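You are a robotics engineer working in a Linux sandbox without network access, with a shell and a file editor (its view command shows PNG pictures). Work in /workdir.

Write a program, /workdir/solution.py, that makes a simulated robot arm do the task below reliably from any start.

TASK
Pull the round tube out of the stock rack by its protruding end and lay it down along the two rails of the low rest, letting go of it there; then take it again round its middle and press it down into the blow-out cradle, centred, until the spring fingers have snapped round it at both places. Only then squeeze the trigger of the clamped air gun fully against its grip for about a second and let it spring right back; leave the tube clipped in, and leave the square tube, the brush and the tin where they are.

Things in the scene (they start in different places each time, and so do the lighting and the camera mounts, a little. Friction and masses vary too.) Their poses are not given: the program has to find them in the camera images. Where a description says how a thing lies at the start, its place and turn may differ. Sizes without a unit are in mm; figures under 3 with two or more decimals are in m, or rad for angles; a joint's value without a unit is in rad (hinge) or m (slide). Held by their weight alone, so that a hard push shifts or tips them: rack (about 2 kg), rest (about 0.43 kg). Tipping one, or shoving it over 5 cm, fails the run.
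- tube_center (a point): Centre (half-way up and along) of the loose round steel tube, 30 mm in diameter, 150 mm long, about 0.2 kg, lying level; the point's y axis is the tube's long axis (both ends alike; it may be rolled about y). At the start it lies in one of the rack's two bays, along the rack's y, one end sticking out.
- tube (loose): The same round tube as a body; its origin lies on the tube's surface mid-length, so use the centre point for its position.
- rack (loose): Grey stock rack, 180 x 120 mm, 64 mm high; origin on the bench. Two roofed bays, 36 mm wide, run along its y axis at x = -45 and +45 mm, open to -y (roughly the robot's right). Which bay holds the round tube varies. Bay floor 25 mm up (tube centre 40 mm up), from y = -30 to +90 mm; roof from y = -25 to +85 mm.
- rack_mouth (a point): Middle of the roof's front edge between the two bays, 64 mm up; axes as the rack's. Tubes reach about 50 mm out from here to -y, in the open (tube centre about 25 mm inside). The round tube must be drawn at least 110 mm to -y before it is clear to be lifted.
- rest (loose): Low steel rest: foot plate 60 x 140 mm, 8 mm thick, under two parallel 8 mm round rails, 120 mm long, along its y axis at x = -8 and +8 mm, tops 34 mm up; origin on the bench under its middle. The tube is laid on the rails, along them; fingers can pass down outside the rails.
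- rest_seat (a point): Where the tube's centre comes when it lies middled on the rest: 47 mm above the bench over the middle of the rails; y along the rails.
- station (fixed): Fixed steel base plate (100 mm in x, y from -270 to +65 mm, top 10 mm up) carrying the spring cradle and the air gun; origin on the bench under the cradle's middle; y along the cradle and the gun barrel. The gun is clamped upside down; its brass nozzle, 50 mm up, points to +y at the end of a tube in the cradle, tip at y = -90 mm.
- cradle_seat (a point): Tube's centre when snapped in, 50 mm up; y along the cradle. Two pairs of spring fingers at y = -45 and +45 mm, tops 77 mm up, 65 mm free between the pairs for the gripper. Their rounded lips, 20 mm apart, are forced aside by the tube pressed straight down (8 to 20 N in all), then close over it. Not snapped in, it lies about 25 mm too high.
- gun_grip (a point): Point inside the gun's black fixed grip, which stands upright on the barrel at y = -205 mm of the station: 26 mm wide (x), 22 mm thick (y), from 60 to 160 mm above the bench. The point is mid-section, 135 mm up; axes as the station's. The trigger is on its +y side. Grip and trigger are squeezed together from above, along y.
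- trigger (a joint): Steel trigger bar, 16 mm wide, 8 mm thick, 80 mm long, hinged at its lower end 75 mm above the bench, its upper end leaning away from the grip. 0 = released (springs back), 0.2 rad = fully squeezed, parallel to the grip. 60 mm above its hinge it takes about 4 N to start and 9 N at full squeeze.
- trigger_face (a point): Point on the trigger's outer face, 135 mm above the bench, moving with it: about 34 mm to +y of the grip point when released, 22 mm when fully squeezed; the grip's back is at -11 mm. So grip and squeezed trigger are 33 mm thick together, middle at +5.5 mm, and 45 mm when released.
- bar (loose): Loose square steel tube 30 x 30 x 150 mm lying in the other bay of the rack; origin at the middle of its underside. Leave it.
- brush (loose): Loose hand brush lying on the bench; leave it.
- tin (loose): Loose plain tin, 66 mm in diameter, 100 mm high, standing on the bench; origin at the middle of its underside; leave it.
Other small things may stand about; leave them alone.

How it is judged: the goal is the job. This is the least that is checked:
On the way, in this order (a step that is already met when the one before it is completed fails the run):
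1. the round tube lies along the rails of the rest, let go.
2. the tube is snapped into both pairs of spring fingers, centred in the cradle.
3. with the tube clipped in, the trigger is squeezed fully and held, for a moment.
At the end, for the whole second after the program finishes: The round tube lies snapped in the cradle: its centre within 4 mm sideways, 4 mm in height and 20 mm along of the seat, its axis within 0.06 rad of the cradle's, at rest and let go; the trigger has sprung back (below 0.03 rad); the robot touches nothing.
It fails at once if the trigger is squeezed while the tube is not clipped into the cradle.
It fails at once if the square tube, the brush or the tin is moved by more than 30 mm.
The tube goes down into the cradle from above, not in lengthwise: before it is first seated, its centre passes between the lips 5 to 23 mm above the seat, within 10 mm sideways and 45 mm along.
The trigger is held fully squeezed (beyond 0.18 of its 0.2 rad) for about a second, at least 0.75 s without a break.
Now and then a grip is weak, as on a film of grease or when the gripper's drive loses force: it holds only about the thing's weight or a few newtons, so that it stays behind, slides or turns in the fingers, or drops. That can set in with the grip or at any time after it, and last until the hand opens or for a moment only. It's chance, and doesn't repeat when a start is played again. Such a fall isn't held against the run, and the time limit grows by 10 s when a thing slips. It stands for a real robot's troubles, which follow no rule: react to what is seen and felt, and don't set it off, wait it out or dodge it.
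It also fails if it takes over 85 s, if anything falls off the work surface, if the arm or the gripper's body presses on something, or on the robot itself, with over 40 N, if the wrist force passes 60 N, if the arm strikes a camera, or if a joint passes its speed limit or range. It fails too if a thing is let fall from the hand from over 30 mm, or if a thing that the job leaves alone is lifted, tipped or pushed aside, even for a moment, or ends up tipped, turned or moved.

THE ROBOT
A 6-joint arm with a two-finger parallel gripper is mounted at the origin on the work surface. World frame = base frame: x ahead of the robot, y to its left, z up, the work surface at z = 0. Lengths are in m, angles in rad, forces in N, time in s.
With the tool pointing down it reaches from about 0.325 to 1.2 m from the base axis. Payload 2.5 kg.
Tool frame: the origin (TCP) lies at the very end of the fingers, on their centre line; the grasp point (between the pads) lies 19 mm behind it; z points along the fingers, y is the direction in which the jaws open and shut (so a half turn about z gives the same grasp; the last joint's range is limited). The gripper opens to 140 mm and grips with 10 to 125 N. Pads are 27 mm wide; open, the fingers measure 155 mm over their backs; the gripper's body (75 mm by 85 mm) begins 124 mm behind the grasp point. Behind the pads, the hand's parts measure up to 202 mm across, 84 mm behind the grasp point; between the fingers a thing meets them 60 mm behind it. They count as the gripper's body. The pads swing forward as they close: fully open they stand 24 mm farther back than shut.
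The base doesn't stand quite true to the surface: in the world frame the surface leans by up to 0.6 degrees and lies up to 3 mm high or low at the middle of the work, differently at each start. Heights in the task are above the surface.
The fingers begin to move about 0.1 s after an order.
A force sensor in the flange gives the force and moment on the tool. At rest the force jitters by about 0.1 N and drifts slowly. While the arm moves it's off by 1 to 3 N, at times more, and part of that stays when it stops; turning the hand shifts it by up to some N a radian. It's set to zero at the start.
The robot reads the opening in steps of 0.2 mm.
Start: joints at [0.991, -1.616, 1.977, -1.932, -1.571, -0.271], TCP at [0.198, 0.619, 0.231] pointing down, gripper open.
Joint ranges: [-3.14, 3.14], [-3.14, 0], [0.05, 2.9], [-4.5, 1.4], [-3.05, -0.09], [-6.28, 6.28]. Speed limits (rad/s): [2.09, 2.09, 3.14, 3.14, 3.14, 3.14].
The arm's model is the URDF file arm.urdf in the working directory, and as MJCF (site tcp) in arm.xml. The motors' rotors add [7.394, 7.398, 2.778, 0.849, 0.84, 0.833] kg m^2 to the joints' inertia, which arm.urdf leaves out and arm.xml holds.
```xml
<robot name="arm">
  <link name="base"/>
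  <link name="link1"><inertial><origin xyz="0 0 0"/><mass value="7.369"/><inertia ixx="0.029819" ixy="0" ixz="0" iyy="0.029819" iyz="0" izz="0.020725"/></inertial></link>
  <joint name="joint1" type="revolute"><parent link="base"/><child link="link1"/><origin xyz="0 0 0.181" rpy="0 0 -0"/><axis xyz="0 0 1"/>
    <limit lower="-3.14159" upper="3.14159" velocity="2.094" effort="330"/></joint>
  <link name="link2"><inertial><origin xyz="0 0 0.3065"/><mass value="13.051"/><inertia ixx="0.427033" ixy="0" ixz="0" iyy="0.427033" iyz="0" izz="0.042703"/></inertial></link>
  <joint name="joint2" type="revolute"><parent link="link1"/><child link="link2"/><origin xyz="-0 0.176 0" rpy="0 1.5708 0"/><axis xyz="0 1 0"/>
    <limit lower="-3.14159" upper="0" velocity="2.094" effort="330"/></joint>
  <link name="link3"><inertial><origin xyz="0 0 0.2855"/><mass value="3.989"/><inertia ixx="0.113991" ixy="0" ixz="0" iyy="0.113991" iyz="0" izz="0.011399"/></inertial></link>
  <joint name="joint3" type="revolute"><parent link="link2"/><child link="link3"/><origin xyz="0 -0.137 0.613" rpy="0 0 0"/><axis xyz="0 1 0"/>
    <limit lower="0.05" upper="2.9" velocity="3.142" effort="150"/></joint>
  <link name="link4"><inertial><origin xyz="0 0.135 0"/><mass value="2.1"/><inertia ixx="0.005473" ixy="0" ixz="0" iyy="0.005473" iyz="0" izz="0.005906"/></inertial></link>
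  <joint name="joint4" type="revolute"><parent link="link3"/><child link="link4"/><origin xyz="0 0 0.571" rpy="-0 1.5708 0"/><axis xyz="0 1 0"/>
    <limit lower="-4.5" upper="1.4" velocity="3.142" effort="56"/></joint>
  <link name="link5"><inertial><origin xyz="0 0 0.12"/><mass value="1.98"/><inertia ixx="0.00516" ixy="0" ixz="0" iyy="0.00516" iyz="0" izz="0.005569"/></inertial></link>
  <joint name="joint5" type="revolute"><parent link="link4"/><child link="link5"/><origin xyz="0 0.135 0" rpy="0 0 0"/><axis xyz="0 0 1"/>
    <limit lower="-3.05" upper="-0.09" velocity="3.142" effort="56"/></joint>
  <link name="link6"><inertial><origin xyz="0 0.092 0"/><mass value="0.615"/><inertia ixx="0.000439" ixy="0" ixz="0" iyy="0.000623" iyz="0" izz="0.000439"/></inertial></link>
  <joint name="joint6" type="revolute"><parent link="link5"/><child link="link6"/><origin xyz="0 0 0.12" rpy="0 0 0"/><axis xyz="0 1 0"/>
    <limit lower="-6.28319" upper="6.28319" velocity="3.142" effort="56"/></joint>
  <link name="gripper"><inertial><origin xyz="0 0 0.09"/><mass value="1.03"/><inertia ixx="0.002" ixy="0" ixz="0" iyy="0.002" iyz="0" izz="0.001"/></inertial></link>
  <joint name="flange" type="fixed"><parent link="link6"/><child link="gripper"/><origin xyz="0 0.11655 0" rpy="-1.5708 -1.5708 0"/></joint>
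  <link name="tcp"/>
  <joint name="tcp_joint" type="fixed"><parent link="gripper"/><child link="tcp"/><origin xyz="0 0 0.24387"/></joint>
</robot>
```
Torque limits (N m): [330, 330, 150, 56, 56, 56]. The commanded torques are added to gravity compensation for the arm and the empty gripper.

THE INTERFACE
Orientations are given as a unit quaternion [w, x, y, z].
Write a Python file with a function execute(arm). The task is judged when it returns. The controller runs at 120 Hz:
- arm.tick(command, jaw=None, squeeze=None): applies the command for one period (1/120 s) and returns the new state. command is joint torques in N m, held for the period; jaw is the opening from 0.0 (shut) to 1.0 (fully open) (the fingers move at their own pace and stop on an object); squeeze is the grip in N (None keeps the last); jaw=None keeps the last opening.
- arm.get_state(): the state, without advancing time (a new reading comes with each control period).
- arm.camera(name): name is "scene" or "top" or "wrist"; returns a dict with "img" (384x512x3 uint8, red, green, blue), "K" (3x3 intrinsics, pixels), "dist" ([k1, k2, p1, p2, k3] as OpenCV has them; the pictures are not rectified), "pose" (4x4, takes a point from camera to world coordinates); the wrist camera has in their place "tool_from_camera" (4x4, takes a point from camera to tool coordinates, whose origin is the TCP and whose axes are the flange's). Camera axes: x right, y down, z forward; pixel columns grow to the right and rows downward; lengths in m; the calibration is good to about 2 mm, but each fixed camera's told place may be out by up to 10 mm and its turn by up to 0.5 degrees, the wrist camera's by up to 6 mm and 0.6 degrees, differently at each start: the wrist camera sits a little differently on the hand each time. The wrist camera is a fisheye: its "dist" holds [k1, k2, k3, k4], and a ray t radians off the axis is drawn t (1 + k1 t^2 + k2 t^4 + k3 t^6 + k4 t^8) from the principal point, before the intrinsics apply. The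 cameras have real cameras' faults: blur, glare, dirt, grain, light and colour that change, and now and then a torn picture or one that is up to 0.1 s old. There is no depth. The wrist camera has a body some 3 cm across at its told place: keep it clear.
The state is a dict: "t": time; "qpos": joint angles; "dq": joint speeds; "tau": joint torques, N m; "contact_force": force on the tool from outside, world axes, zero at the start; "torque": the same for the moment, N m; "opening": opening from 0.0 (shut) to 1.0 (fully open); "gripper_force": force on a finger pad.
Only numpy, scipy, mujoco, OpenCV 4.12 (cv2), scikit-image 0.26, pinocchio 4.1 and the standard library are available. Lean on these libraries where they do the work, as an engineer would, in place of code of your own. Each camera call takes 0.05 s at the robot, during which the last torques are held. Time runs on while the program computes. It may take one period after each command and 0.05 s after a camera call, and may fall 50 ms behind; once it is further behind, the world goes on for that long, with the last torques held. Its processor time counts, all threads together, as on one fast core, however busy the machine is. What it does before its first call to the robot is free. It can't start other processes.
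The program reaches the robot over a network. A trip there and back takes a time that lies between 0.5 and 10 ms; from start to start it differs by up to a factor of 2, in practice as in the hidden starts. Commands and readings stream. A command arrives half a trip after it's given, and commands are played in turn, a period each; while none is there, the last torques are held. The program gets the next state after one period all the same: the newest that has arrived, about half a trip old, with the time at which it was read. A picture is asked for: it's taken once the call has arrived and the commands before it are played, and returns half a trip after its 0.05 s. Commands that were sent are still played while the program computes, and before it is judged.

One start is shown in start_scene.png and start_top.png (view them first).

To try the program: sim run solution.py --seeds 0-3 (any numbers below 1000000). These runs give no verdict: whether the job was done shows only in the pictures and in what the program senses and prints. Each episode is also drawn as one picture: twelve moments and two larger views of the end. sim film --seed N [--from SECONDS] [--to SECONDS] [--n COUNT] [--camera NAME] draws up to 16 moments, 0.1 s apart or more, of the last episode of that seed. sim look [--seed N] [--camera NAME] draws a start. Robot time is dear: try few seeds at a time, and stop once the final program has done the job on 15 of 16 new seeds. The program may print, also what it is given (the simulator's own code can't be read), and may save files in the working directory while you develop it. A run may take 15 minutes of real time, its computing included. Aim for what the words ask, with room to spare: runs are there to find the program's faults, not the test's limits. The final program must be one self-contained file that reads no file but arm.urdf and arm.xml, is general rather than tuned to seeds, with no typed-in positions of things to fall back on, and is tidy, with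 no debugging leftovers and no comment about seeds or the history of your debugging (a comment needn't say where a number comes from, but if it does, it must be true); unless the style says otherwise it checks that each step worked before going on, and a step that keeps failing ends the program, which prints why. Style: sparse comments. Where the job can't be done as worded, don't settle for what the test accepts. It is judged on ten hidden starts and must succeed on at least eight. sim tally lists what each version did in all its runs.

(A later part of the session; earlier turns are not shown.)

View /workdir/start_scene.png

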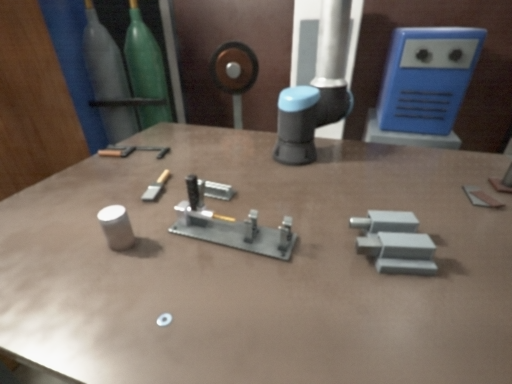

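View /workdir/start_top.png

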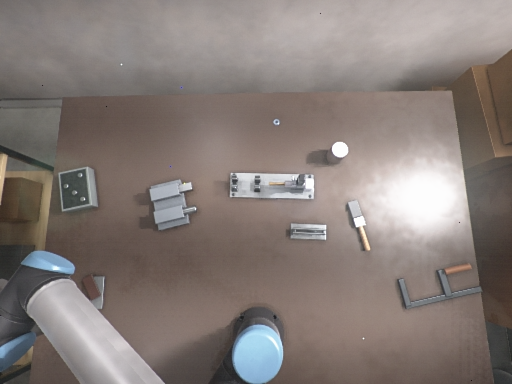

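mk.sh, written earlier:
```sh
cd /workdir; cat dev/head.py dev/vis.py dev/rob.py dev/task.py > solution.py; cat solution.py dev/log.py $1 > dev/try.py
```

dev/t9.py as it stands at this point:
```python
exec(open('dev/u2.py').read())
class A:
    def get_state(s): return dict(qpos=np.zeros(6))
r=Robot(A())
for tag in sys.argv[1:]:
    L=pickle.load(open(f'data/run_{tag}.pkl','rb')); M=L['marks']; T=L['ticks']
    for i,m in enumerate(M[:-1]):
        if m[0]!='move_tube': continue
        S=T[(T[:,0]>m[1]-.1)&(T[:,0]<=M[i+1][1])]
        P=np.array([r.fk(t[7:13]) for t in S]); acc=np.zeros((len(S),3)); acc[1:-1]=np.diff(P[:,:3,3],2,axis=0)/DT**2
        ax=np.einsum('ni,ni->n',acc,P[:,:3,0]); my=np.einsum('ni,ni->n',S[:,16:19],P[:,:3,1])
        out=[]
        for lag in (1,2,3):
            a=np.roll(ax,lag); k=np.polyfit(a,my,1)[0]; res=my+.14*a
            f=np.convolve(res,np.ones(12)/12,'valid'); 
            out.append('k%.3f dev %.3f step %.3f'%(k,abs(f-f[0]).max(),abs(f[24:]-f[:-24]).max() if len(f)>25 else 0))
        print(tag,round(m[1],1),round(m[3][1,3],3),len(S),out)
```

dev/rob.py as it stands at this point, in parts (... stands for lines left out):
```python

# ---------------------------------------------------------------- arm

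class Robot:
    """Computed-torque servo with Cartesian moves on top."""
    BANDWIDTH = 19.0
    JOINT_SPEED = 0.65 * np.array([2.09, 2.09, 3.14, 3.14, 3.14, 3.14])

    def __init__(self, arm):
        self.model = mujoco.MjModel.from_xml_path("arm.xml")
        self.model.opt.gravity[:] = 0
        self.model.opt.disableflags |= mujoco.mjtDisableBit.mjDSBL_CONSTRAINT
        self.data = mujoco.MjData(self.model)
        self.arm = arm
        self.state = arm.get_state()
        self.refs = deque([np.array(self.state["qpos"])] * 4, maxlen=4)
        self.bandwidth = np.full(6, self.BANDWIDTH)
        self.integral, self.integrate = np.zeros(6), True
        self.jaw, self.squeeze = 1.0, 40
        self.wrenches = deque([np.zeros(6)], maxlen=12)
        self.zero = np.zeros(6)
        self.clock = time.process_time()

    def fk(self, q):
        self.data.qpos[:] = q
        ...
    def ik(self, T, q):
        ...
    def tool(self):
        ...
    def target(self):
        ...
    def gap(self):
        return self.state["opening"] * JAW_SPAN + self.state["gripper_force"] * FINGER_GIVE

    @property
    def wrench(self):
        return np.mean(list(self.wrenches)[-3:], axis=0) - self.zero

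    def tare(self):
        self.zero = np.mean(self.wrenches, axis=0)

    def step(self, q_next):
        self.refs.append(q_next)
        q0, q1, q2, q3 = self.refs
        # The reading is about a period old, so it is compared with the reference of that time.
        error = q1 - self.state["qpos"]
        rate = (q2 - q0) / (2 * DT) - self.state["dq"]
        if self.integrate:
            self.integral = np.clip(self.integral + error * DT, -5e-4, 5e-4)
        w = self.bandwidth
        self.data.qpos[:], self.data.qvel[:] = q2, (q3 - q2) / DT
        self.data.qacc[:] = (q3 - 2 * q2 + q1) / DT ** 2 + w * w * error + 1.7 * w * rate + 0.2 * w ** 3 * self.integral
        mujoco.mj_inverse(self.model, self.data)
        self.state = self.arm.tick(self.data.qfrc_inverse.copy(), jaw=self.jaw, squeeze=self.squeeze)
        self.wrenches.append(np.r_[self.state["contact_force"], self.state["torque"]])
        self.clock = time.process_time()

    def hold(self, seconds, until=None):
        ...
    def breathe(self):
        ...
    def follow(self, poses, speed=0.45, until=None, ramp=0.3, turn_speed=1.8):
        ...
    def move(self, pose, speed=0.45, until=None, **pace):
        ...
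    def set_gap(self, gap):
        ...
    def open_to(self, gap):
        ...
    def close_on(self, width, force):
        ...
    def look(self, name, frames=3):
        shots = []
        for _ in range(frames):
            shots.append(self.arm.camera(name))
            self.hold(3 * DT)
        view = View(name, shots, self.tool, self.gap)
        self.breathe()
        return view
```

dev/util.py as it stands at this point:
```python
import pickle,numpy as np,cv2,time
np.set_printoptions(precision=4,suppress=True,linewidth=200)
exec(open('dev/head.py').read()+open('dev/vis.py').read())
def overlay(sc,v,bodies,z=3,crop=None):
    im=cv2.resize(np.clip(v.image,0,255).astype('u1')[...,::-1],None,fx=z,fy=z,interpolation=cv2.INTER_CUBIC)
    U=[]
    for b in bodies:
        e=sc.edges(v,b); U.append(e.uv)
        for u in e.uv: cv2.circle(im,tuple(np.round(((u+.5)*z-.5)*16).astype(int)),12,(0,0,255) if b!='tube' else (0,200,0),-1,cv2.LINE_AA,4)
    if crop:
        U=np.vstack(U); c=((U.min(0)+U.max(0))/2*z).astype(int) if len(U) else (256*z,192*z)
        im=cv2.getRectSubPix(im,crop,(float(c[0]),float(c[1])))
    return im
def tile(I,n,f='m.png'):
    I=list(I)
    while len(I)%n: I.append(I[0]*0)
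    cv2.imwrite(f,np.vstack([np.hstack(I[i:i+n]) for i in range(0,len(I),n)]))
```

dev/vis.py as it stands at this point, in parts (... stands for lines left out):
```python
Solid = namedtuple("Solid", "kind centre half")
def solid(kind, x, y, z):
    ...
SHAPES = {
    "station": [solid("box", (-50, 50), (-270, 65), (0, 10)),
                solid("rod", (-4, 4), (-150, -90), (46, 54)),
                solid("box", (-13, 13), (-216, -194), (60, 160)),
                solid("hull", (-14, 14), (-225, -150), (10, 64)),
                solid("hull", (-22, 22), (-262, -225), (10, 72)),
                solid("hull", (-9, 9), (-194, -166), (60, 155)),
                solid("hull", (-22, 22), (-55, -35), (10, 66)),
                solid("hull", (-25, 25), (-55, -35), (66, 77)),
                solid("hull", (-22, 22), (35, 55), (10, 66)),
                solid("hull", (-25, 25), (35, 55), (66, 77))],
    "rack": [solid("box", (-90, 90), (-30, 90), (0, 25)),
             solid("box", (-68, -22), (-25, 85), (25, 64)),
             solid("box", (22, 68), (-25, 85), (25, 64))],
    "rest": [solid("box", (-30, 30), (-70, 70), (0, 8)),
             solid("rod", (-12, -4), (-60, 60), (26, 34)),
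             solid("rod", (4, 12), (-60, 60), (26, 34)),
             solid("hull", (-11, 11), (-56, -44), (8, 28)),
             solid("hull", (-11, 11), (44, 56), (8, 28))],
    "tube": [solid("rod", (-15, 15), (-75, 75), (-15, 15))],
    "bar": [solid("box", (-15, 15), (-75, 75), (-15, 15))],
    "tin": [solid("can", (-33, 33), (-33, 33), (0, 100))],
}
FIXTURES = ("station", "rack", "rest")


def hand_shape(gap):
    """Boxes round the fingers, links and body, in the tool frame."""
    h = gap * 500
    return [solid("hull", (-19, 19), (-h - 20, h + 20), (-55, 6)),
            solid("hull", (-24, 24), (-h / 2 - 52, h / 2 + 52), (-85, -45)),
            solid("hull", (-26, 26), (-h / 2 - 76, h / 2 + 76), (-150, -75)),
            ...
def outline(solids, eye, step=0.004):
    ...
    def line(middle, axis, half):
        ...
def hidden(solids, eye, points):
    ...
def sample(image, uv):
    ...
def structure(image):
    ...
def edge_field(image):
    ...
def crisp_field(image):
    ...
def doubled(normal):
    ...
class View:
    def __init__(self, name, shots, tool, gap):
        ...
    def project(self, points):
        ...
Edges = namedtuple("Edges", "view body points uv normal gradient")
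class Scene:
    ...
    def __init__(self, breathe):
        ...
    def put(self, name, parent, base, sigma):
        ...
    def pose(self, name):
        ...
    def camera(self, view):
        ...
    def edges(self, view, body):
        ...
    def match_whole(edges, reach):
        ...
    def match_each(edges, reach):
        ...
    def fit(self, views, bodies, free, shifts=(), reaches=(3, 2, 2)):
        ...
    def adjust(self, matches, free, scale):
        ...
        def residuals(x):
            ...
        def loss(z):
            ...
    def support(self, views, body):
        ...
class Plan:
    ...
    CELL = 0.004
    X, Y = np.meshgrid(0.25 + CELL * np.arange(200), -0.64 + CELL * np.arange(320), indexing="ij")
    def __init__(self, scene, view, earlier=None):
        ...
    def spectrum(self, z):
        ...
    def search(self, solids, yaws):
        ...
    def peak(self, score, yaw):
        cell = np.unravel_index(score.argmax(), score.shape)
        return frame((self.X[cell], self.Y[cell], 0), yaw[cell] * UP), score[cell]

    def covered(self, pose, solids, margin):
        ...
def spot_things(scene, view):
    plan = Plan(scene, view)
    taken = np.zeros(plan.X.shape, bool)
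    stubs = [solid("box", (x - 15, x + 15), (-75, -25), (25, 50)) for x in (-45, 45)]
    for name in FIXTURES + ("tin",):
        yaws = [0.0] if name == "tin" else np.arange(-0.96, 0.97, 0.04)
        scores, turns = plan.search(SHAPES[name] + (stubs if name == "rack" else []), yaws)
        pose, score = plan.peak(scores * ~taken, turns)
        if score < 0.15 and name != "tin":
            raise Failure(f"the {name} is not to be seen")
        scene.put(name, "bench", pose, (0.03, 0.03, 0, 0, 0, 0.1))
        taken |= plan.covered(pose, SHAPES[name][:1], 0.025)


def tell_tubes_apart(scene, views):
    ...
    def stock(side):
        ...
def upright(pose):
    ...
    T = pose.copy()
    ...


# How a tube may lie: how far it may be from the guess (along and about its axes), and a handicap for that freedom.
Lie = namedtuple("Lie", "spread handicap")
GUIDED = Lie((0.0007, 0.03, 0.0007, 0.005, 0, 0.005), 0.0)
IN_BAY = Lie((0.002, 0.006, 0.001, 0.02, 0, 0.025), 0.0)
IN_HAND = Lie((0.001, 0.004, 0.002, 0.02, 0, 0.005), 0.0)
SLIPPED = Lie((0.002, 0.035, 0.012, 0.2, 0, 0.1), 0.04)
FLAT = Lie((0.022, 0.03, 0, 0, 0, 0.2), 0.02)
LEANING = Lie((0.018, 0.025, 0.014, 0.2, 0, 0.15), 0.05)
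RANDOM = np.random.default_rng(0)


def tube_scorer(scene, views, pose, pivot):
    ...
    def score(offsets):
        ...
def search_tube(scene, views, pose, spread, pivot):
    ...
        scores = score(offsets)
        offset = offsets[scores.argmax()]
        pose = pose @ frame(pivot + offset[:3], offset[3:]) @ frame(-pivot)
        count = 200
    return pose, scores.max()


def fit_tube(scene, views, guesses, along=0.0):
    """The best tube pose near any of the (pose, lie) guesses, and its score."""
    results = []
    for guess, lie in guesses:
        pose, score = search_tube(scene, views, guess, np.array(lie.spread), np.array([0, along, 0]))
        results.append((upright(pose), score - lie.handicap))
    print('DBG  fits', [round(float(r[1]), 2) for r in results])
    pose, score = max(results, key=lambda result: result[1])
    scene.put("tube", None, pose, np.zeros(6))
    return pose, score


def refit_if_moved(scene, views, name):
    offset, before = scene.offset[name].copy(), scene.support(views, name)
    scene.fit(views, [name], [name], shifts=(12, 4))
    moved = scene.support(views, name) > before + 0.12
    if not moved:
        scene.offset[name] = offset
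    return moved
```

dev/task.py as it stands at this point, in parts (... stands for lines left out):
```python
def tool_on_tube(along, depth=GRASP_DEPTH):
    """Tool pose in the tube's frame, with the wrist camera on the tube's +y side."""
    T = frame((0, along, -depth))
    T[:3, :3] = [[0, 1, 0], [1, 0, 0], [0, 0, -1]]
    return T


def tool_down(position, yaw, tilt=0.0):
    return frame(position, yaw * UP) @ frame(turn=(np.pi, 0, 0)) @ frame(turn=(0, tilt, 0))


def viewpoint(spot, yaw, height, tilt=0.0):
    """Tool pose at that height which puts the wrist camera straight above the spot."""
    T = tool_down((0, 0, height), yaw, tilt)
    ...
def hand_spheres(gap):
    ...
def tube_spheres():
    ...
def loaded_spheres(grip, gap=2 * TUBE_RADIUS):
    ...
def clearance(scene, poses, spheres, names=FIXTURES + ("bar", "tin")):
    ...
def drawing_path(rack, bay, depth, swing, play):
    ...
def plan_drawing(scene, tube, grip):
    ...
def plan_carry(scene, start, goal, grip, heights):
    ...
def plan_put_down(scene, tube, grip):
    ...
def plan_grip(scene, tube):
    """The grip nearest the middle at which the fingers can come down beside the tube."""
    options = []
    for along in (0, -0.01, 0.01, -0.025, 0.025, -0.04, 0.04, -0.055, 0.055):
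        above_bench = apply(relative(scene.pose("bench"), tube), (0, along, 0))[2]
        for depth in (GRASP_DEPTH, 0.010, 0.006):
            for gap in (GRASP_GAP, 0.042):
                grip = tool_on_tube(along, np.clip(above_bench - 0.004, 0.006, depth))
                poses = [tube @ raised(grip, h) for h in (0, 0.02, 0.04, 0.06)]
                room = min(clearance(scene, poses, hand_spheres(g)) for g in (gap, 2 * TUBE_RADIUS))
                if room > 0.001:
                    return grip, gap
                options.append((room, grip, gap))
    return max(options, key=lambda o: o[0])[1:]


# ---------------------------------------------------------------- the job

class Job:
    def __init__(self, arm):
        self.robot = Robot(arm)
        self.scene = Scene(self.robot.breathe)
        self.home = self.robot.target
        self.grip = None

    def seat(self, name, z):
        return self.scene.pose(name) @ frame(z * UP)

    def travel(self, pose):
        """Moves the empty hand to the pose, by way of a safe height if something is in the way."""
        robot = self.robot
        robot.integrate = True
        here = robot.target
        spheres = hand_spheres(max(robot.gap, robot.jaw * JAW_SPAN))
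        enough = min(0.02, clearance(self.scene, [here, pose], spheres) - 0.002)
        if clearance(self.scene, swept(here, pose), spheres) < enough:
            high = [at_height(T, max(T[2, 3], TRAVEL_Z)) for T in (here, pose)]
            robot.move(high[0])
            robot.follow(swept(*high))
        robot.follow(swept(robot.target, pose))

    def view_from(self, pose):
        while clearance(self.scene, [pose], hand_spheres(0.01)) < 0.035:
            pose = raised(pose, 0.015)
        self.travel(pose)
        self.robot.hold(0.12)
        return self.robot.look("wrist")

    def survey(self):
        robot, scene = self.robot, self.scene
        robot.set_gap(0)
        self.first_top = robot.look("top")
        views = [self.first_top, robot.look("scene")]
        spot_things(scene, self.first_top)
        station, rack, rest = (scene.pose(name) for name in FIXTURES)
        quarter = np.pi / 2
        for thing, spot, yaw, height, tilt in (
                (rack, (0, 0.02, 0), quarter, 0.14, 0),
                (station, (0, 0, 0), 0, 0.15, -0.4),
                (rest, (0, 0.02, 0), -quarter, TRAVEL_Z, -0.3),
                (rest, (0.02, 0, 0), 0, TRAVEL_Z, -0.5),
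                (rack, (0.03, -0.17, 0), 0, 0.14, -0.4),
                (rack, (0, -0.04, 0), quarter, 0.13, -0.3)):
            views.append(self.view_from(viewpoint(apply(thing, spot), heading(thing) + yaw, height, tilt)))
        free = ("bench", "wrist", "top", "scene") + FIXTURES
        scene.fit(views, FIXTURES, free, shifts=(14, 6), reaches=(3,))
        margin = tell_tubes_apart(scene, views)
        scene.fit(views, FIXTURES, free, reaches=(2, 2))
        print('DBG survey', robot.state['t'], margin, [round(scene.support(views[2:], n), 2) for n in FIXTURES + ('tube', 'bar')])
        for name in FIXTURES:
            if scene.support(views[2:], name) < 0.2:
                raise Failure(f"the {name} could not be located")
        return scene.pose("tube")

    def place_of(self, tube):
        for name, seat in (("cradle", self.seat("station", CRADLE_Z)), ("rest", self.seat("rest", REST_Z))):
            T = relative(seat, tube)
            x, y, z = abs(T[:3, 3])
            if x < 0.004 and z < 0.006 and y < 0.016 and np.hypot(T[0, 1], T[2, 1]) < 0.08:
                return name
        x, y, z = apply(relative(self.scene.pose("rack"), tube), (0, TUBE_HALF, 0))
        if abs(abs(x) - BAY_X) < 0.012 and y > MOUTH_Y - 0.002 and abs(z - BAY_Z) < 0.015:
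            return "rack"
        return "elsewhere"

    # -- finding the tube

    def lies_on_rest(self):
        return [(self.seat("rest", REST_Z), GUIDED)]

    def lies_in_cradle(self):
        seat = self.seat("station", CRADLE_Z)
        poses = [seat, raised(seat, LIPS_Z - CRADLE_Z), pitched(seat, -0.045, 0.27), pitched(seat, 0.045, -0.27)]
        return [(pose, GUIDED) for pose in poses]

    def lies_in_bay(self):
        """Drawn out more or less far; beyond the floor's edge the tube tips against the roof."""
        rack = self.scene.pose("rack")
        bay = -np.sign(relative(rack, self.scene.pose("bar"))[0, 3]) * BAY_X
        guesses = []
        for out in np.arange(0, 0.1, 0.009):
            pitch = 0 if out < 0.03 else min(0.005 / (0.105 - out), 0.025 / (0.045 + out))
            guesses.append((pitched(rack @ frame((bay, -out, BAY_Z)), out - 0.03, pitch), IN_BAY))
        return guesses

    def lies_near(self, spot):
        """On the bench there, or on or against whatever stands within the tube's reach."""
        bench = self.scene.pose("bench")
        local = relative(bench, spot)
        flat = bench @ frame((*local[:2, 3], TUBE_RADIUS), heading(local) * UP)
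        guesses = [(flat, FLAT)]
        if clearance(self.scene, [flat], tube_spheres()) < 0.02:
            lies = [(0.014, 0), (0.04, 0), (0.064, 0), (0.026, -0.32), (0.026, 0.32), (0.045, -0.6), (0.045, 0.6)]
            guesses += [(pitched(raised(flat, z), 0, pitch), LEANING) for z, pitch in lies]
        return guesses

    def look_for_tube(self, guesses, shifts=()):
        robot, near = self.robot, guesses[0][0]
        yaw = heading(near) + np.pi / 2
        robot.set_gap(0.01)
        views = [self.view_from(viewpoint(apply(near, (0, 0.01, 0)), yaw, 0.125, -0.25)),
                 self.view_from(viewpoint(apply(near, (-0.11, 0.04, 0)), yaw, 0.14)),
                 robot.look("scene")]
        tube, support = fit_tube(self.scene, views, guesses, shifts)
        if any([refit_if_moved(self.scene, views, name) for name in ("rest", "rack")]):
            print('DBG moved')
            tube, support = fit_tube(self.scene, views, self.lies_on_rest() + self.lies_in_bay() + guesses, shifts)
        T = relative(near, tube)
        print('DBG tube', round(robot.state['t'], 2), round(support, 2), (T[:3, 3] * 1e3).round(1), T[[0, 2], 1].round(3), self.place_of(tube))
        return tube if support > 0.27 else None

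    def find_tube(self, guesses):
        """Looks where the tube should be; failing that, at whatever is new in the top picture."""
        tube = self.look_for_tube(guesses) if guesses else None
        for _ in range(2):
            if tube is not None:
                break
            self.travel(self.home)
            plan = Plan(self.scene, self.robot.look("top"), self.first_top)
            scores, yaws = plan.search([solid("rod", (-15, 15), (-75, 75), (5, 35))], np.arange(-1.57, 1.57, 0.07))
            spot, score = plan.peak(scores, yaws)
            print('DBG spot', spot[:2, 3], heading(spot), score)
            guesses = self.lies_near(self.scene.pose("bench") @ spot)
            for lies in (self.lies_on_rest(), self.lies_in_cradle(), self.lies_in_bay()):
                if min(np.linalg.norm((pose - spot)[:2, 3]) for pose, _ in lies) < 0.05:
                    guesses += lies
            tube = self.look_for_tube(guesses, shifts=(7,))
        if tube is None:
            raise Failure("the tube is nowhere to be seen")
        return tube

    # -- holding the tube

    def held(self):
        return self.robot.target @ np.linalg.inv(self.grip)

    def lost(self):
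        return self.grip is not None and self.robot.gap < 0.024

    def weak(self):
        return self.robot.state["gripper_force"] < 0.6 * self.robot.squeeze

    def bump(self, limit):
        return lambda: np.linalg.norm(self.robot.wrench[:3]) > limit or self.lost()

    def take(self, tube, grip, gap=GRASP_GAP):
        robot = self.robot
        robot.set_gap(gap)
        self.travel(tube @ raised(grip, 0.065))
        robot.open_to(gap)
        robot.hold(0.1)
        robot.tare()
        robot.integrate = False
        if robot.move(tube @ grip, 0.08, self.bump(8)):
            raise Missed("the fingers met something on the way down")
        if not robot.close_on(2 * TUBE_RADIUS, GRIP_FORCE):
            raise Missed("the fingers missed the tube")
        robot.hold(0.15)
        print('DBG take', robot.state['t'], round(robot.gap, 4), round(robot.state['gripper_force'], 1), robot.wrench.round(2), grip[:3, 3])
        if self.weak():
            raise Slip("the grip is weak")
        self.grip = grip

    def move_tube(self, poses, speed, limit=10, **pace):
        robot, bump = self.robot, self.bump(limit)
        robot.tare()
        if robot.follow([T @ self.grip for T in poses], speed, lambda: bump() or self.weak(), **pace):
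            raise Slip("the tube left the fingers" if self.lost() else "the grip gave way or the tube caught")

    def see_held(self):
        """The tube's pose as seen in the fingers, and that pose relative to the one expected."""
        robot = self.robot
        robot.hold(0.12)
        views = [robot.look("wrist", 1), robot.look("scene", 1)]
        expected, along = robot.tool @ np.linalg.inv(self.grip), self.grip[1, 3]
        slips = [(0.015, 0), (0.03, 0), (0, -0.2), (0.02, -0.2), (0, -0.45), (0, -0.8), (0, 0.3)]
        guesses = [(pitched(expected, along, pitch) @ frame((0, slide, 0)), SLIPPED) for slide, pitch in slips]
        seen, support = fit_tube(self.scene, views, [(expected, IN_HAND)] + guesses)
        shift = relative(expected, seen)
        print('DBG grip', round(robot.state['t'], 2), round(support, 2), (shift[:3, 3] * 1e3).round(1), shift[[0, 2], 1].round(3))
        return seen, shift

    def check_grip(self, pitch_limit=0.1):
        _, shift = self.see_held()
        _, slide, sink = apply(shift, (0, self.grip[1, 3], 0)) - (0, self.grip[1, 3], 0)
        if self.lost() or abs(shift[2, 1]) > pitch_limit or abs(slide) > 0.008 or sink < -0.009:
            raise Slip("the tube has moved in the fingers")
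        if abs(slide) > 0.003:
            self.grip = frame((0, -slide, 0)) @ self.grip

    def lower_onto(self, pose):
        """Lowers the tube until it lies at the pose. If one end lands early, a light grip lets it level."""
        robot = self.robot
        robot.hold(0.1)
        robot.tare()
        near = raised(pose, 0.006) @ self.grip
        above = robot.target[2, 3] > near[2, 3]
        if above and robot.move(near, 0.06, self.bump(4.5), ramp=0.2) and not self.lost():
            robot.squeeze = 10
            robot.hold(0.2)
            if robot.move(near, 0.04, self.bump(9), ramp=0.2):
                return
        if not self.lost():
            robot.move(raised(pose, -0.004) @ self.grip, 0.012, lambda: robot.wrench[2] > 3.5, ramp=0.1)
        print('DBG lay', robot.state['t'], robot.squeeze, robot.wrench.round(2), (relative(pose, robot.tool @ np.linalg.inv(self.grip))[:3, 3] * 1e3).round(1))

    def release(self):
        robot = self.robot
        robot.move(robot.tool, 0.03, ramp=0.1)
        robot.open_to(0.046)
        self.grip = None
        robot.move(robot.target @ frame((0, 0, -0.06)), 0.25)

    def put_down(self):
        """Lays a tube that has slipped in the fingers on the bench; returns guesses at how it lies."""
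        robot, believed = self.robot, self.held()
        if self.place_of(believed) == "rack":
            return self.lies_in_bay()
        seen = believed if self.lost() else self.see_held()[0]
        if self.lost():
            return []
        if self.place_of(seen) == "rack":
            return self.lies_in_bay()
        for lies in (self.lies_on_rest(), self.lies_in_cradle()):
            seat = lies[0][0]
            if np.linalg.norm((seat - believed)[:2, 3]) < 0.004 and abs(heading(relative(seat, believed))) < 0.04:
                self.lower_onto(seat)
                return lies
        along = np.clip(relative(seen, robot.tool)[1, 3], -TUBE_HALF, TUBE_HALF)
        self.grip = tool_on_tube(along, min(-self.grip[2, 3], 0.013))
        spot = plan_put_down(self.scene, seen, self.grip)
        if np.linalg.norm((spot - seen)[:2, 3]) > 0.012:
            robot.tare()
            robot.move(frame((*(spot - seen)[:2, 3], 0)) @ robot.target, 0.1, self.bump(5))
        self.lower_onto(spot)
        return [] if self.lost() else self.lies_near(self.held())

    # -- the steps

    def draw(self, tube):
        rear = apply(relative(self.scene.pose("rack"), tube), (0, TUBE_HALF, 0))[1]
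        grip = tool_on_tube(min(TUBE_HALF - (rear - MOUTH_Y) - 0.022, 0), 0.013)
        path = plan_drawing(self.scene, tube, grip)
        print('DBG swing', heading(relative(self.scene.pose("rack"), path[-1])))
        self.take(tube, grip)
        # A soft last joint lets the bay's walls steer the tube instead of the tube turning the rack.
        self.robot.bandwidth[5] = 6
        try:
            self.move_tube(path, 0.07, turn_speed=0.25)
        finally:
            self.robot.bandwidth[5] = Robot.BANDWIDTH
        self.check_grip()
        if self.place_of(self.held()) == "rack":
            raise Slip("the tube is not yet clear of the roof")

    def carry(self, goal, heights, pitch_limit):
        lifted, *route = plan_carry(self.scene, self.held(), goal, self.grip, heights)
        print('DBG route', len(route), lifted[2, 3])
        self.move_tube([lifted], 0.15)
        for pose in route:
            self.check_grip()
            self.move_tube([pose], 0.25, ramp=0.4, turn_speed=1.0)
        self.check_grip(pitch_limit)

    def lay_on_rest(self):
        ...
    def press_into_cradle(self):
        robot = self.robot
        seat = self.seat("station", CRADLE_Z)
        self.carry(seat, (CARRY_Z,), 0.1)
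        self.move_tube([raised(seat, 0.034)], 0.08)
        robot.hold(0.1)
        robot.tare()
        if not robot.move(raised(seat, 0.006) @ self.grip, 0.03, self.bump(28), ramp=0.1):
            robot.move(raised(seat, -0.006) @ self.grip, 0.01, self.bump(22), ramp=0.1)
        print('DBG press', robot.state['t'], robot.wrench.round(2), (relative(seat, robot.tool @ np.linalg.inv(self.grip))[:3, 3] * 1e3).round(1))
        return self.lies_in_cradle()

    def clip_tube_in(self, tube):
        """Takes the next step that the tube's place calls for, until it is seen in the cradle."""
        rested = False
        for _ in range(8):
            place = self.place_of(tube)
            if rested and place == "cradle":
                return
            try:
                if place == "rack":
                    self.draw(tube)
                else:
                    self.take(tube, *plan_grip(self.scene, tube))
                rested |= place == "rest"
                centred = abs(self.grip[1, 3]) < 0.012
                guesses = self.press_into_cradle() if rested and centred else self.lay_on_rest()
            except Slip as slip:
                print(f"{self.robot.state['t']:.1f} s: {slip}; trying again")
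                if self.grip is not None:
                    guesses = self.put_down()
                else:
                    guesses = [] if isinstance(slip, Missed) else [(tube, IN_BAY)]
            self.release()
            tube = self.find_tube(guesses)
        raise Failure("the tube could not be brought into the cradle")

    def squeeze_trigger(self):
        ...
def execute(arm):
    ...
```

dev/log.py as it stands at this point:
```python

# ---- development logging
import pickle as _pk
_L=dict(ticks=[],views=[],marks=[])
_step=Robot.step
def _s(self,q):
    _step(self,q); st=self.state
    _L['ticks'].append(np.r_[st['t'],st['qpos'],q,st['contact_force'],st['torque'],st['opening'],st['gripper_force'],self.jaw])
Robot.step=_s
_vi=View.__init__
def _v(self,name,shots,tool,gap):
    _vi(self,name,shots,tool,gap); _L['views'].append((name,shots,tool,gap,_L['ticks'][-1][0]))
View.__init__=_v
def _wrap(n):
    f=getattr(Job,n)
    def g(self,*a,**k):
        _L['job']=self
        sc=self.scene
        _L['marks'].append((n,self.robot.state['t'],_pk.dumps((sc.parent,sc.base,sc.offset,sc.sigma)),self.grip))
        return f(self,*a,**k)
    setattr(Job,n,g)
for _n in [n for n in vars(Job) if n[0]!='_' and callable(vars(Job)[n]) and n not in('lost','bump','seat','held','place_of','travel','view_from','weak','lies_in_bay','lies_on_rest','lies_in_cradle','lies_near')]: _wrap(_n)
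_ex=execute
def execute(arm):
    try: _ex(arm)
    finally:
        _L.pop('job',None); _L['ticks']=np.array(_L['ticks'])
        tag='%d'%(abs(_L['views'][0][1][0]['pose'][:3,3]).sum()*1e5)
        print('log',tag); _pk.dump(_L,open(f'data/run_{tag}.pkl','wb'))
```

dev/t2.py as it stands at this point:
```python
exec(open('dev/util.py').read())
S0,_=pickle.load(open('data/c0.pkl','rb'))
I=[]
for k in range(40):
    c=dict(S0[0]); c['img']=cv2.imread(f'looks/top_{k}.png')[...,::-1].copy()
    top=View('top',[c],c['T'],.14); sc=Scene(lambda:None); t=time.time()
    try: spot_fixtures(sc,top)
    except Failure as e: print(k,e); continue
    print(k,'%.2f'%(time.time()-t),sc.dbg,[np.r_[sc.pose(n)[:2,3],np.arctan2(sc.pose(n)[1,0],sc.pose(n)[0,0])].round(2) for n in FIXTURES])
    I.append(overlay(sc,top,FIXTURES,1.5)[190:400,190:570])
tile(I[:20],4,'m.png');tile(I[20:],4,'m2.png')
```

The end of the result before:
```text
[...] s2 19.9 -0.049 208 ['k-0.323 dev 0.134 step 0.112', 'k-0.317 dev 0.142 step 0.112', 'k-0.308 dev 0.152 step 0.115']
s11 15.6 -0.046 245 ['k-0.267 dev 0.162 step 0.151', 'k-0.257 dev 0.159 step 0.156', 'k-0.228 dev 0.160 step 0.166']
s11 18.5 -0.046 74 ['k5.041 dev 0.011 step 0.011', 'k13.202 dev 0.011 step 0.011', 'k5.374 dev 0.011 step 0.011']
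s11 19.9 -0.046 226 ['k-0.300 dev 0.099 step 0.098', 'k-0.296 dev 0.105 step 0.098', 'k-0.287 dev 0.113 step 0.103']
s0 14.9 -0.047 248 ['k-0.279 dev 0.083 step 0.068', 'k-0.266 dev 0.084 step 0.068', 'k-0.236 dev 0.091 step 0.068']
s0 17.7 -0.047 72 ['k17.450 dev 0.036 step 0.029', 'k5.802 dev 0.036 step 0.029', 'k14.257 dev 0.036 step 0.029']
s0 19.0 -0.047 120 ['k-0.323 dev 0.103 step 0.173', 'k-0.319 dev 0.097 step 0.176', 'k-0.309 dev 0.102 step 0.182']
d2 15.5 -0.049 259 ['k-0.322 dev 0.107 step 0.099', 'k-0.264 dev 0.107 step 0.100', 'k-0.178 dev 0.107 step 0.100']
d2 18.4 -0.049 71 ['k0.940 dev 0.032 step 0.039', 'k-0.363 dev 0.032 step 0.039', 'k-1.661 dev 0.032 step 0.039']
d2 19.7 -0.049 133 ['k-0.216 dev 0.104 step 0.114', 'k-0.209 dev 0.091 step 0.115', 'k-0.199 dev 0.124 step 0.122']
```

```bash
cd /workdir; sed -i 's/res=my+.14\*a/res=my+.31*a/' dev/t9.py; python dev/t9.py s14 s9 s8 s2 s11 s0 d2 d11| grep -- '-0.04' | cut -c1-90
```

```text
s14 16.2 -0.049 408 ['k-0.372 dev 0.118 step 0.164', 'k-0.272 dev 0.127 step 0.189', 'k0.0
s14 20.5 -0.049 98 ['k0.239 dev 0.008 step 0.012', 'k-0.779 dev 0.008 step 0.012', 'k-0.39
s14 22.1 -0.049 237 ['k-0.300 dev 0.007 step 0.012', 'k-0.295 dev 0.028 step 0.020', 'k-0.
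s9 15.6 -0.048 250 ['k-0.275 dev 0.061 step 0.091', 'k-0.265 dev 0.067 step 0.096', 'k-0.2
s9 18.4 -0.048 72 ['k-3.096 dev 0.012 step 0.018', 'k-0.430 dev 0.012 step 0.018', 'k-2.93
s9 19.9 -0.048 168 ['k-0.305 dev 0.011 step 0.015', 'k-0.301 dev 0.036 step 0.023', 'k-0.2
s8 15.9 -0.045 172 ['k-0.201 dev 0.122 step 0.098', 'k-0.189 dev 0.091 step 0.107', 'k-0.1
s2 15.6 -0.049 260 ['k-0.318 dev 0.072 step 0.112', 'k-0.256 dev 0.071 step 0.114', 'k-0.1
s2 18.6 -0.049 71 ['k3.571 dev 0.038 step 0.042', 'k0.970 dev 0.038 step 0.042', 'k-0.174 
s2 19.9 -0.049 208 ['k-0.323 dev 0.028 step 0.020', 'k-0.317 dev 0.055 step 0.024', 'k-0.3
s11 15.6 -0.046 245 ['k-0.267 dev 0.153 step 0.094', 'k-0.257 dev 0.160 step 0.100', 'k-0.
s11 18.5 -0.046 74 ['k5.041 dev 0.011 step 0.012', 'k13.202 dev 0.011 step 0.012', 'k5.374
s11 19.9 -0.046 226 ['k-0.300 dev 0.015 step 0.013', 'k-0.296 dev 0.032 step 0.021', 'k-0.
s0 14.9 -0.047 248 ['k-0.279 dev 0.091 step 0.125', 'k-0.266 dev 0.095 step 0.124', 'k-0.2
s0 17.7 -0.047 72 ['k17.450 dev 0.036 step 0.029', 'k5.802 dev 0.036 step 0.029', 'k14.257
s0 19.0 -0.047 120 ['k-0.323 dev 0.032 step 0.036', 'k-0.319 dev 0.019 step 0.033', 'k-0.3
d2 15.5 -0.049 259 ['k-0.322 dev 0.075 step 0.100', 'k-0.264 dev 0.075 step 0.102', 'k-0.1
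d2 18.4 -0.049 71 ['k0.940 dev 0.032 step 0.039', 'k-0.363 dev 0.032 step 0.039', 'k-1.661
d2 19.7 -0.049 133 ['k-0.216 dev 0.194 step 0.207', 'k-0.209 dev 0.161 step 0.207', 'k-0.1
d11 15.3 -0.046 245 ['k-0.263 dev 0.143 step 0.096', 'k-0.252 dev 0.152 step 0.102', 'k-0.
d11 18.0 -0.046 73 ['k4.958 dev 0.011 step 0.014', 'k14.536 dev 0.011 step 0.014', 'k5.335
d11 19.3 -0.046 226 ['k-0.301 dev 0.018 step 0.012', 'k-0.297 dev 0.028 step 0.020', 'k-0.
```

```bash
cd /workdir; python - <<'E'
s=open('dev/rob.py').read()
s=s.replace('''        self.zero = np.zeros(6)
''','''        self.zero = np.zeros(6)
        self.places = deque([self.target[:3, 3]] * 4, maxlen=4)
        self.pitch_moments = deque([0.0], maxlen=12)
        self.still = 0
''')
s=s.replace('''        self.refs.append(q_next)
''','''        self.still = self.still + 1 if q_next is self.refs[-1] else 0
        self.refs.append(q_next)
''')
s=s.replace('''        self.clock = time.process_time()

    def hold''','''        T = self.target
        self.places.append(T[:3, 3])
        acceleration = (self.places[2] - 2 * self.places[1] + self.places[0]) / DT ** 2
        self.pitch_moments.append(self.state["torque"] @ T[:3, 1] + self.HAND_LEVER * acceleration @ T[:3, 0])
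        self.clock = time.process_time()

    def hold''')
s=s.replace('''    JOINT_SPEED =''','''    HAND_LEVER = 0.31  # kg m: wrist moment per acceleration of the hand
    JOINT_SPEED =''')
s=s.replace('''    def tare(self):
''','''    @property
    def pitch_moment(self):
        """The load's moment about the jaw axis, without the part due to acceleration."""
        return np.mean(self.pitch_moments)

    def settle(self):
        while self.still < 16:
            self.hold(DT)

    def tare(self):
        self.settle()
''')
s=s.replace('''        shots = []
''','''        self.settle()
        shots = []
''')
open('dev/rob.py','w').write(s)

s=open('dev/vis.py').read()
s=s.replace("SLIPPED = Lie((0.002, 0.035, 0.012, 0.2, 0, 0.1), 0.04)","SLIPPED = Lie((0.002, 0.035, 0.012, 0.2, 0, 0.1), 0.055)")
a=s.index('def fit_tube'); b=s.index('def refit_if_moved')
s=s[:a]+'''def fit_tube(scene, views, guesses, along=0.0):
    """The best tube pose near any of the (pose, lie) guesses, its score and its lie."""
    results = []
    for guess, lie in guesses:
        pose, score = search_tube(scene, views, guess, np.array(lie.spread), np.array([0, along, 0]))
        pose = upright(pose)
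        if lie in (FLAT, LEANING):
            low_end = relative(scene.pose("bench"), pose)[2, 3] - TUBE_HALF * abs(pose[2, 1])
            if low_end < 0.009 or clearance(scene, [pose], tube_spheres(), FIXTURES) < -0.007:
                score -= 0.1
        results.append((pose, score - lie.handicap, lie))
    print('DBG  fits', [round(float(r[1]), 2) for r in results])
    best = max(results, key=lambda result: result[1])
    scene.put("tube", None, best[0], np.zeros(6))
    return best


'''+s[b:]
s=s.replace('''        if score < 0.15 and name != "tin":
            raise Failure(f"the {name} is not to be seen")
''','').replace("        pose, score = plan.peak(scores * ~taken, turns)\n","        pose = plan.peak(scores * ~taken, turns)\n")
s=s.replace("yaw[cell] * UP), score[cell]","yaw[cell] * UP)")
open('dev/vis.py','w').write(s)

s=open('dev/task.py').read()
s=s.replace('''        self.travel(pose)
        self.robot.hold(0.12)
''','''        self.travel(pose)
''')
a=s.index('    def survey('); b=s.index('    def place_of(')
s=s[:a]+'''    def locate_fixtures(self, overview, fixed_views):
        """Spots the things in the overview, then measures them from close by. Returns the views if all fit."""
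        scene = self.scene
        spot_things(scene, overview)
        station, rack, rest = (scene.pose(name) for name in FIXTURES)
        quarter = np.pi / 2
        close = [self.view_from(viewpoint(apply(thing, spot), heading(thing) + yaw, height, tilt))
                 for thing, spot, yaw, height, tilt in (
                     (rack, (0, 0.02, 0), quarter, 0.14, 0),
                     (station, (0, 0, 0), 0, 0.15, -0.4),
                     (rest, (0, 0.02, 0), -quarter, TRAVEL_Z, -0.3),
                     (rest, (0.02, 0, 0), 0, TRAVEL_Z, -0.5),
                     (rack, (0.03, -0.17, 0), 0, 0.14, -0.4),
                     (rack, (0, -0.04, 0), quarter, 0.13, -0.3))]
        views = fixed_views + close
        scene.fit(views, FIXTURES, MOUNTS + FIXTURES, shifts=(14, 6), reaches=(3, 2))
        print('DBG fixtures', [round(float(scene.support(close, n)), 2) for n in FIXTURES])
        return views if all(scene.support(close, name) > 0.36 for name in FIXTURES) else None

    def survey(self):
        robot, scene = self.robot, self.scene
        robot.set_gap(0)
        self.first_top = robot.look("top")
        fixed_views = [self.first_top, robot.look("scene")]
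        views = self.locate_fixtures(self.first_top, fixed_views)
        if views is None:
            middle = np.array([Plan.X.mean(), Plan.Y.mean()])
            overview = self.view_from(viewpoint(middle - (0.15, 0), 0, 0.33))
            scene = self.scene = Scene(robot.breathe)
            views = self.locate_fixtures(overview, fixed_views)
        if views is None:
            raise Failure("the rack, the rest and the station could not all be located")
        margin = tell_tubes_apart(scene, views)
        if margin < 0.08:
            rack = scene.pose("rack")
            for x in (-0.1, 0.1):
                views.append(self.view_from(viewpoint(apply(rack, (x, -0.12, 0)), heading(rack), 0.12, -0.5)))
            margin = tell_tubes_apart(scene, views)
        if margin < 0.02:
            raise Failure("the round tube cannot be told from the square one")
        scene.fit(views, FIXTURES, MOUNTS + FIXTURES, reaches=(2,))
        print('DBG survey', robot.state['t'], round(margin, 2))
        return scene.pose("tube")

'''+s[b:]
a=s.index('    def look_for_tube('); b=s.index('    # -- holding the tube')
s=s[:a]+'''    def look_for_tube(self, guesses, least_score):
        robot, (near, lie) = self.robot, guesses[0]
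        robot.set_gap(0.01)
        stands = [((0, 0.01, 0), 0.125, -0.25), ((-0.11, 0.04, 0), 0.14, 0)]
        if lie is FLAT:
            stands.insert(0, ((0.1, 0.04, 0), 0.14, 0))
        views = [self.view_from(viewpoint(apply(near, spot), heading(near) + np.pi / 2, height, tilt))
                 for spot, height, tilt in stands] + [robot.look("scene")]
        tube, score, _ = fit_tube(self.scene, views, guesses)
        if any([refit_if_moved(self.scene, views, name) for name in ("rest", "rack")]):
            print('DBG moved')
            tube, score, _ = fit_tube(self.scene, views, guesses + self.lies_held_by_fixture(near))
        T = relative(near, tube)
        print('DBG tube', round(robot.state['t'], 2), round(score, 2), (T[:3, 3] * 1e3).round(1), T[[0, 2], 1].round(3), self.place_of(tube))
        return tube if score > least_score else None

    def find_tube(self, guesses):
        """Looks where the tube should be; failing that, at whatever is new in the top picture."""
        tube = self.look_for_tube(guesses, 0.15) if guesses else None
        for _ in range(2):
            if tube is not None:
                break
            self.travel(self.home)
            plan = Plan(self.scene, self.robot.look("top"), self.first_top)
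            shape = [solid("rod", (-15, 15), (-75, 75), (5, 35))]
            spot = self.scene.pose("bench") @ plan.peak(*plan.search(shape, np.arange(-1.57, 1.57, 0.07)))
            print('DBG spot', spot[:2, 3], heading(spot))
            tube = self.look_for_tube(self.lies_near(spot) + self.lies_held_by_fixture(spot), 0.11)
        if tube is None:
            raise Failure("the tube is nowhere to be seen")
        return tube

'''+s[b:]
s=s.replace('''    def lies_near(self, spot):''','''    def lies_held_by_fixture(self, spot):
        guesses = self.lies_on_rest() + self.lies_in_cradle() + self.lies_in_bay()
        return [(pose, lie) for pose, lie in guesses if np.linalg.norm((pose - spot)[:2, 3]) < 0.07]

    def lies_near(self, spot):''')
a=s.index('    def take('); b=s.index('    def lower_onto(')
s=s[:a]+'''    def take(self, tube, grip, gap=GRASP_GAP):
        robot = self.robot
        robot.set_gap(gap)
        self.travel(tube @ raised(grip, 0.065))
        robot.open_to(gap)
        robot.tare()
        robot.integrate = False
        if robot.move(tube @ grip, 0.08, self.bump(8)):
            depth = -relative(tube, robot.tool)[2, 3] - 0.001
            if depth < 0.003:
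                raise Missed("the fingers met something on the way down")
            grip = tool_on_tube(grip[1, 3], depth)
            robot.move(tube @ grip, 0.03)
        if not robot.close_on(2 * TUBE_RADIUS, GRIP_FORCE):
            raise Missed("the fingers missed the tube")
        robot.hold(0.15)
        print('DBG take', robot.state['t'], round(robot.gap, 4), round(robot.state['gripper_force'], 1), robot.wrench.round(2), grip[:3, 3])
        if self.weak():
            raise Slip("the grip is weak")
        self.grip = grip

    def move_tube(self, poses, speed, limit=10, sag=np.inf, **pace):
        """True if it stopped short because the tube's moment on the fingers changed by more than `sag`."""
        robot, trouble = self.robot, []
        robot.tare()
        moment = robot.pitch_moment

        def stop():
            if self.lost() or self.weak():
                trouble.append("the grip gave way")
            elif self.bump(limit)():
                trouble.append("the tube caught on something")
            return trouble or abs(robot.pitch_moment - moment) > sag

        stopped = robot.follow([T @ self.grip for T in poses], speed, stop, **pace)
        if trouble:
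            raise Slip(trouble[0])
        return stopped

    def see_held(self):
        """The tube's pose as seen in the fingers, and whether it has moved in them."""
        robot = self.robot
        views = [robot.look("wrist"), robot.look("scene", 1)]
        expected, along = robot.tool @ np.linalg.inv(self.grip), self.grip[1, 3]
        guesses = [(expected, IN_HAND)] + [(pitched(expected, along, p), SLIPPED) for p in (0, -0.38, -0.76, 0.38)]
        seen, score, lie = fit_tube(self.scene, views, guesses, along)
        shift = relative(expected, seen)
        print('DBG grip', round(robot.state['t'], 2), round(score, 2), (shift[:3, 3] * 1e3).round(1), shift[[0, 2], 1].round(3), lie is SLIPPED)
        return seen, lie is SLIPPED

    def check_grip(self, tilt_limit):
        """Takes up a small shift of the tube in the fingers; a large one is a slip."""
        seen, moved = self.see_held()
        if self.lost() or self.weak():
            raise Slip("the grip gave way")
        if moved:
            grip = relative(seen, self.robot.tool)
            along, depth = pinch(grip)
            if abs(grip[1, 2]) > tilt_limit or abs(along) > TUBE_HALF - 0.008 or depth < 0.004:
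                raise Slip("the tube has moved in the fingers")
            self.grip = grip

'''+s[b:]
s=s.replace('''def tool_down(''','''def pinch(grip):
    """Where along the tube the pads hold it, and how far from the fingertips."""
    tube = np.linalg.inv(grip)
    along = -tube[0, 3] / tube[0, 1]
    return along, -apply(tube, (0, along, 0))[2]


def tool_down(''')
s=s.replace('''        robot.hold(0.1)
        robot.tare()''','''        robot.tare()''')
a=s.index('    def put_down('); b=s.index('    # -- the steps')
s=s[:a]+'''    def put_down(self):
        """Sets down a tube that has slipped in the fingers; returns guesses at how it then lies."""
        robot, believed = self.robot, self.held()
        if self.place_of(believed) == "rack":
            return self.lies_in_bay()
        robot.hold(0.2)
        seen = believed if self.lost() else self.see_held()[0]
        if self.place_of(seen) == "rack":
            return self.lies_in_bay()
        for lies, z in ((self.lies_on_rest(), 0), (self.lies_in_cradle(), LIPS_Z - CRADLE_Z)):
            seat = raised(lies[0][0], z)
            if np.linalg.norm((seat - believed)[:2, 3]) < 0.004 and abs(heading(relative(seat, believed))) < 0.04:
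                if not self.lost():
                    self.lower_onto(seat)
                return lies
        if self.lost():
            return []
        along, depth = pinch(relative(seen, robot.tool))
        self.grip = tool_on_tube(np.clip(along, -TUBE_HALF, TUBE_HALF), np.clip(depth, 0.004, 0.013))
        spot = plan_put_down(self.scene, seen, self.grip)
        aside = spot @ self.grip
        aside[2, 3] = robot.target[2, 3]
        if np.linalg.norm((spot - seen)[:2, 3]) > 0.012:
            robot.tare()
            robot.move(aside, 0.1, self.bump(5))
        self.lower_onto(spot)
        return [] if self.lost() else self.lies_near(self.held())

'''+s[b:]
a=s.index('        self.check_grip()\n        if self.place_of(self.held())'); b=s.index('        self.move_tube([raised(seat, 0.034)]')
s=s[:a]+'''        self.check_grip(0.1)
        if self.place_of(self.held()) == "rack":
            raise Slip("the tube is not yet clear of the roof")
        self.move_tube([raised(self.held(), 0.02)], 0.06, limit=6, ramp=0.2)

    def carry(self, goal, heights, tilt_limit):
        lifted, *route = plan_carry(self.scene, self.held(), goal, self.grip, heights)
        print('DBG route', len(route), lifted[2, 3])
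        self.move_tube([lifted], 0.15, limit=14)
        self.check_grip(tilt_limit)
        for pose in route:
            for sag in (0.055, 0.07, np.inf):
                if not self.move_tube([pose], 0.25, sag=sag, ramp=0.4, turn_speed=1.0):
                    break
                print('DBG sag')
                self.check_grip(tilt_limit)
        self.check_grip(tilt_limit)
        self.move_tube(route[-1:], 0.1)

    def lay_on_rest(self):
        seat = self.seat("rest", REST_Z)
        self.carry(seat, (LOW_CARRY_Z, CARRY_Z), 0.15)
        self.lower_onto(seat)
        return self.lies_on_rest()

    def press_into_cradle(self):
        robot = self.robot
        seat = self.seat("station", CRADLE_Z)
        self.carry(seat, (CARRY_Z,), 0.12)
        if abs(pinch(self.grip)[0]) > 0.015:
            raise Slip("the tube is no longer held by its middle")
'''+s[b:]
s=s.replace('''                else:
                    guesses = [] if isinstance(slip, Missed) else [(tube, IN_BAY)]
''','''                elif isinstance(slip, Missed):
                    guesses = []
                else:
                    guesses = self.lies_near(tube) if place == "elsewhere" else []
                    guesses += self.lies_held_by_fixture(tube)
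''')
s=s.replace('''        robot.tare()
        near = raised(pose, 0.006)''','''        robot.tare()
        near = raised(pose, 0.007)''')
open('dev/task.py','w').write(s)
s=open('dev/vis.py').read()
s=s.replace('FIXTURES = ("station", "rack", "rest")\n','FIXTURES = ("station", "rack", "rest")\nMOUNTS = ("bench", "wrist", "top", "scene")\n')
open('dev/vis.py','w').write(s)
s=open('dev/log.py').read()
s=s.replace("'lies_near')","'lies_near','lies_held_by_fixture')")
open('dev/log.py','w').write(s)
E
sh dev/mk.sh; cat > dev/t2.py <<'E'
exec(open('dev/u2.py').read())
S0,_=pickle.load(open('data/c0.pkl','rb'))
I=[]
for k in range(40):
    c=dict(S0[0]); c['img']=cv2.imread(f'looks/top_{k}.png')[...,::-1].copy()
    top=View('top',[c],c['T'],.14); sc=Scene(lambda:None); spot_things(sc,top)
    I.append(overlay(sc,top,FIXTURES+('tin',),1)[120:260,130:400])
for s in [s for s in S0 if s['name']=='wrist'][4:7]:
    v=View('wrist',[s],s['T'],0); sc=Scene(lambda:None); spot_things(sc,v); print([sc.pose(n)[:2,3] for n in FIXTURES+('tin',)])
tile(I,5,'m.png')
E
python dev/t2.py
```

View /workdir/m.png

```text
[array([0.694, 0.164]), array([0.462, 0.228]), array([0.582, 0.22 ]), array([ 0.646, -0.34 ])]
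[array([0.694, 0.164]), array([0.47 , 0.228]), array([ 0.546, -0.008]), array([ 0.646, -0.34 ])]
[array([0.694, 0.164]), array([0.466, 0.224]), array([ 0.546, -0.004]), array([ 0.646, -0.34 ])]
```

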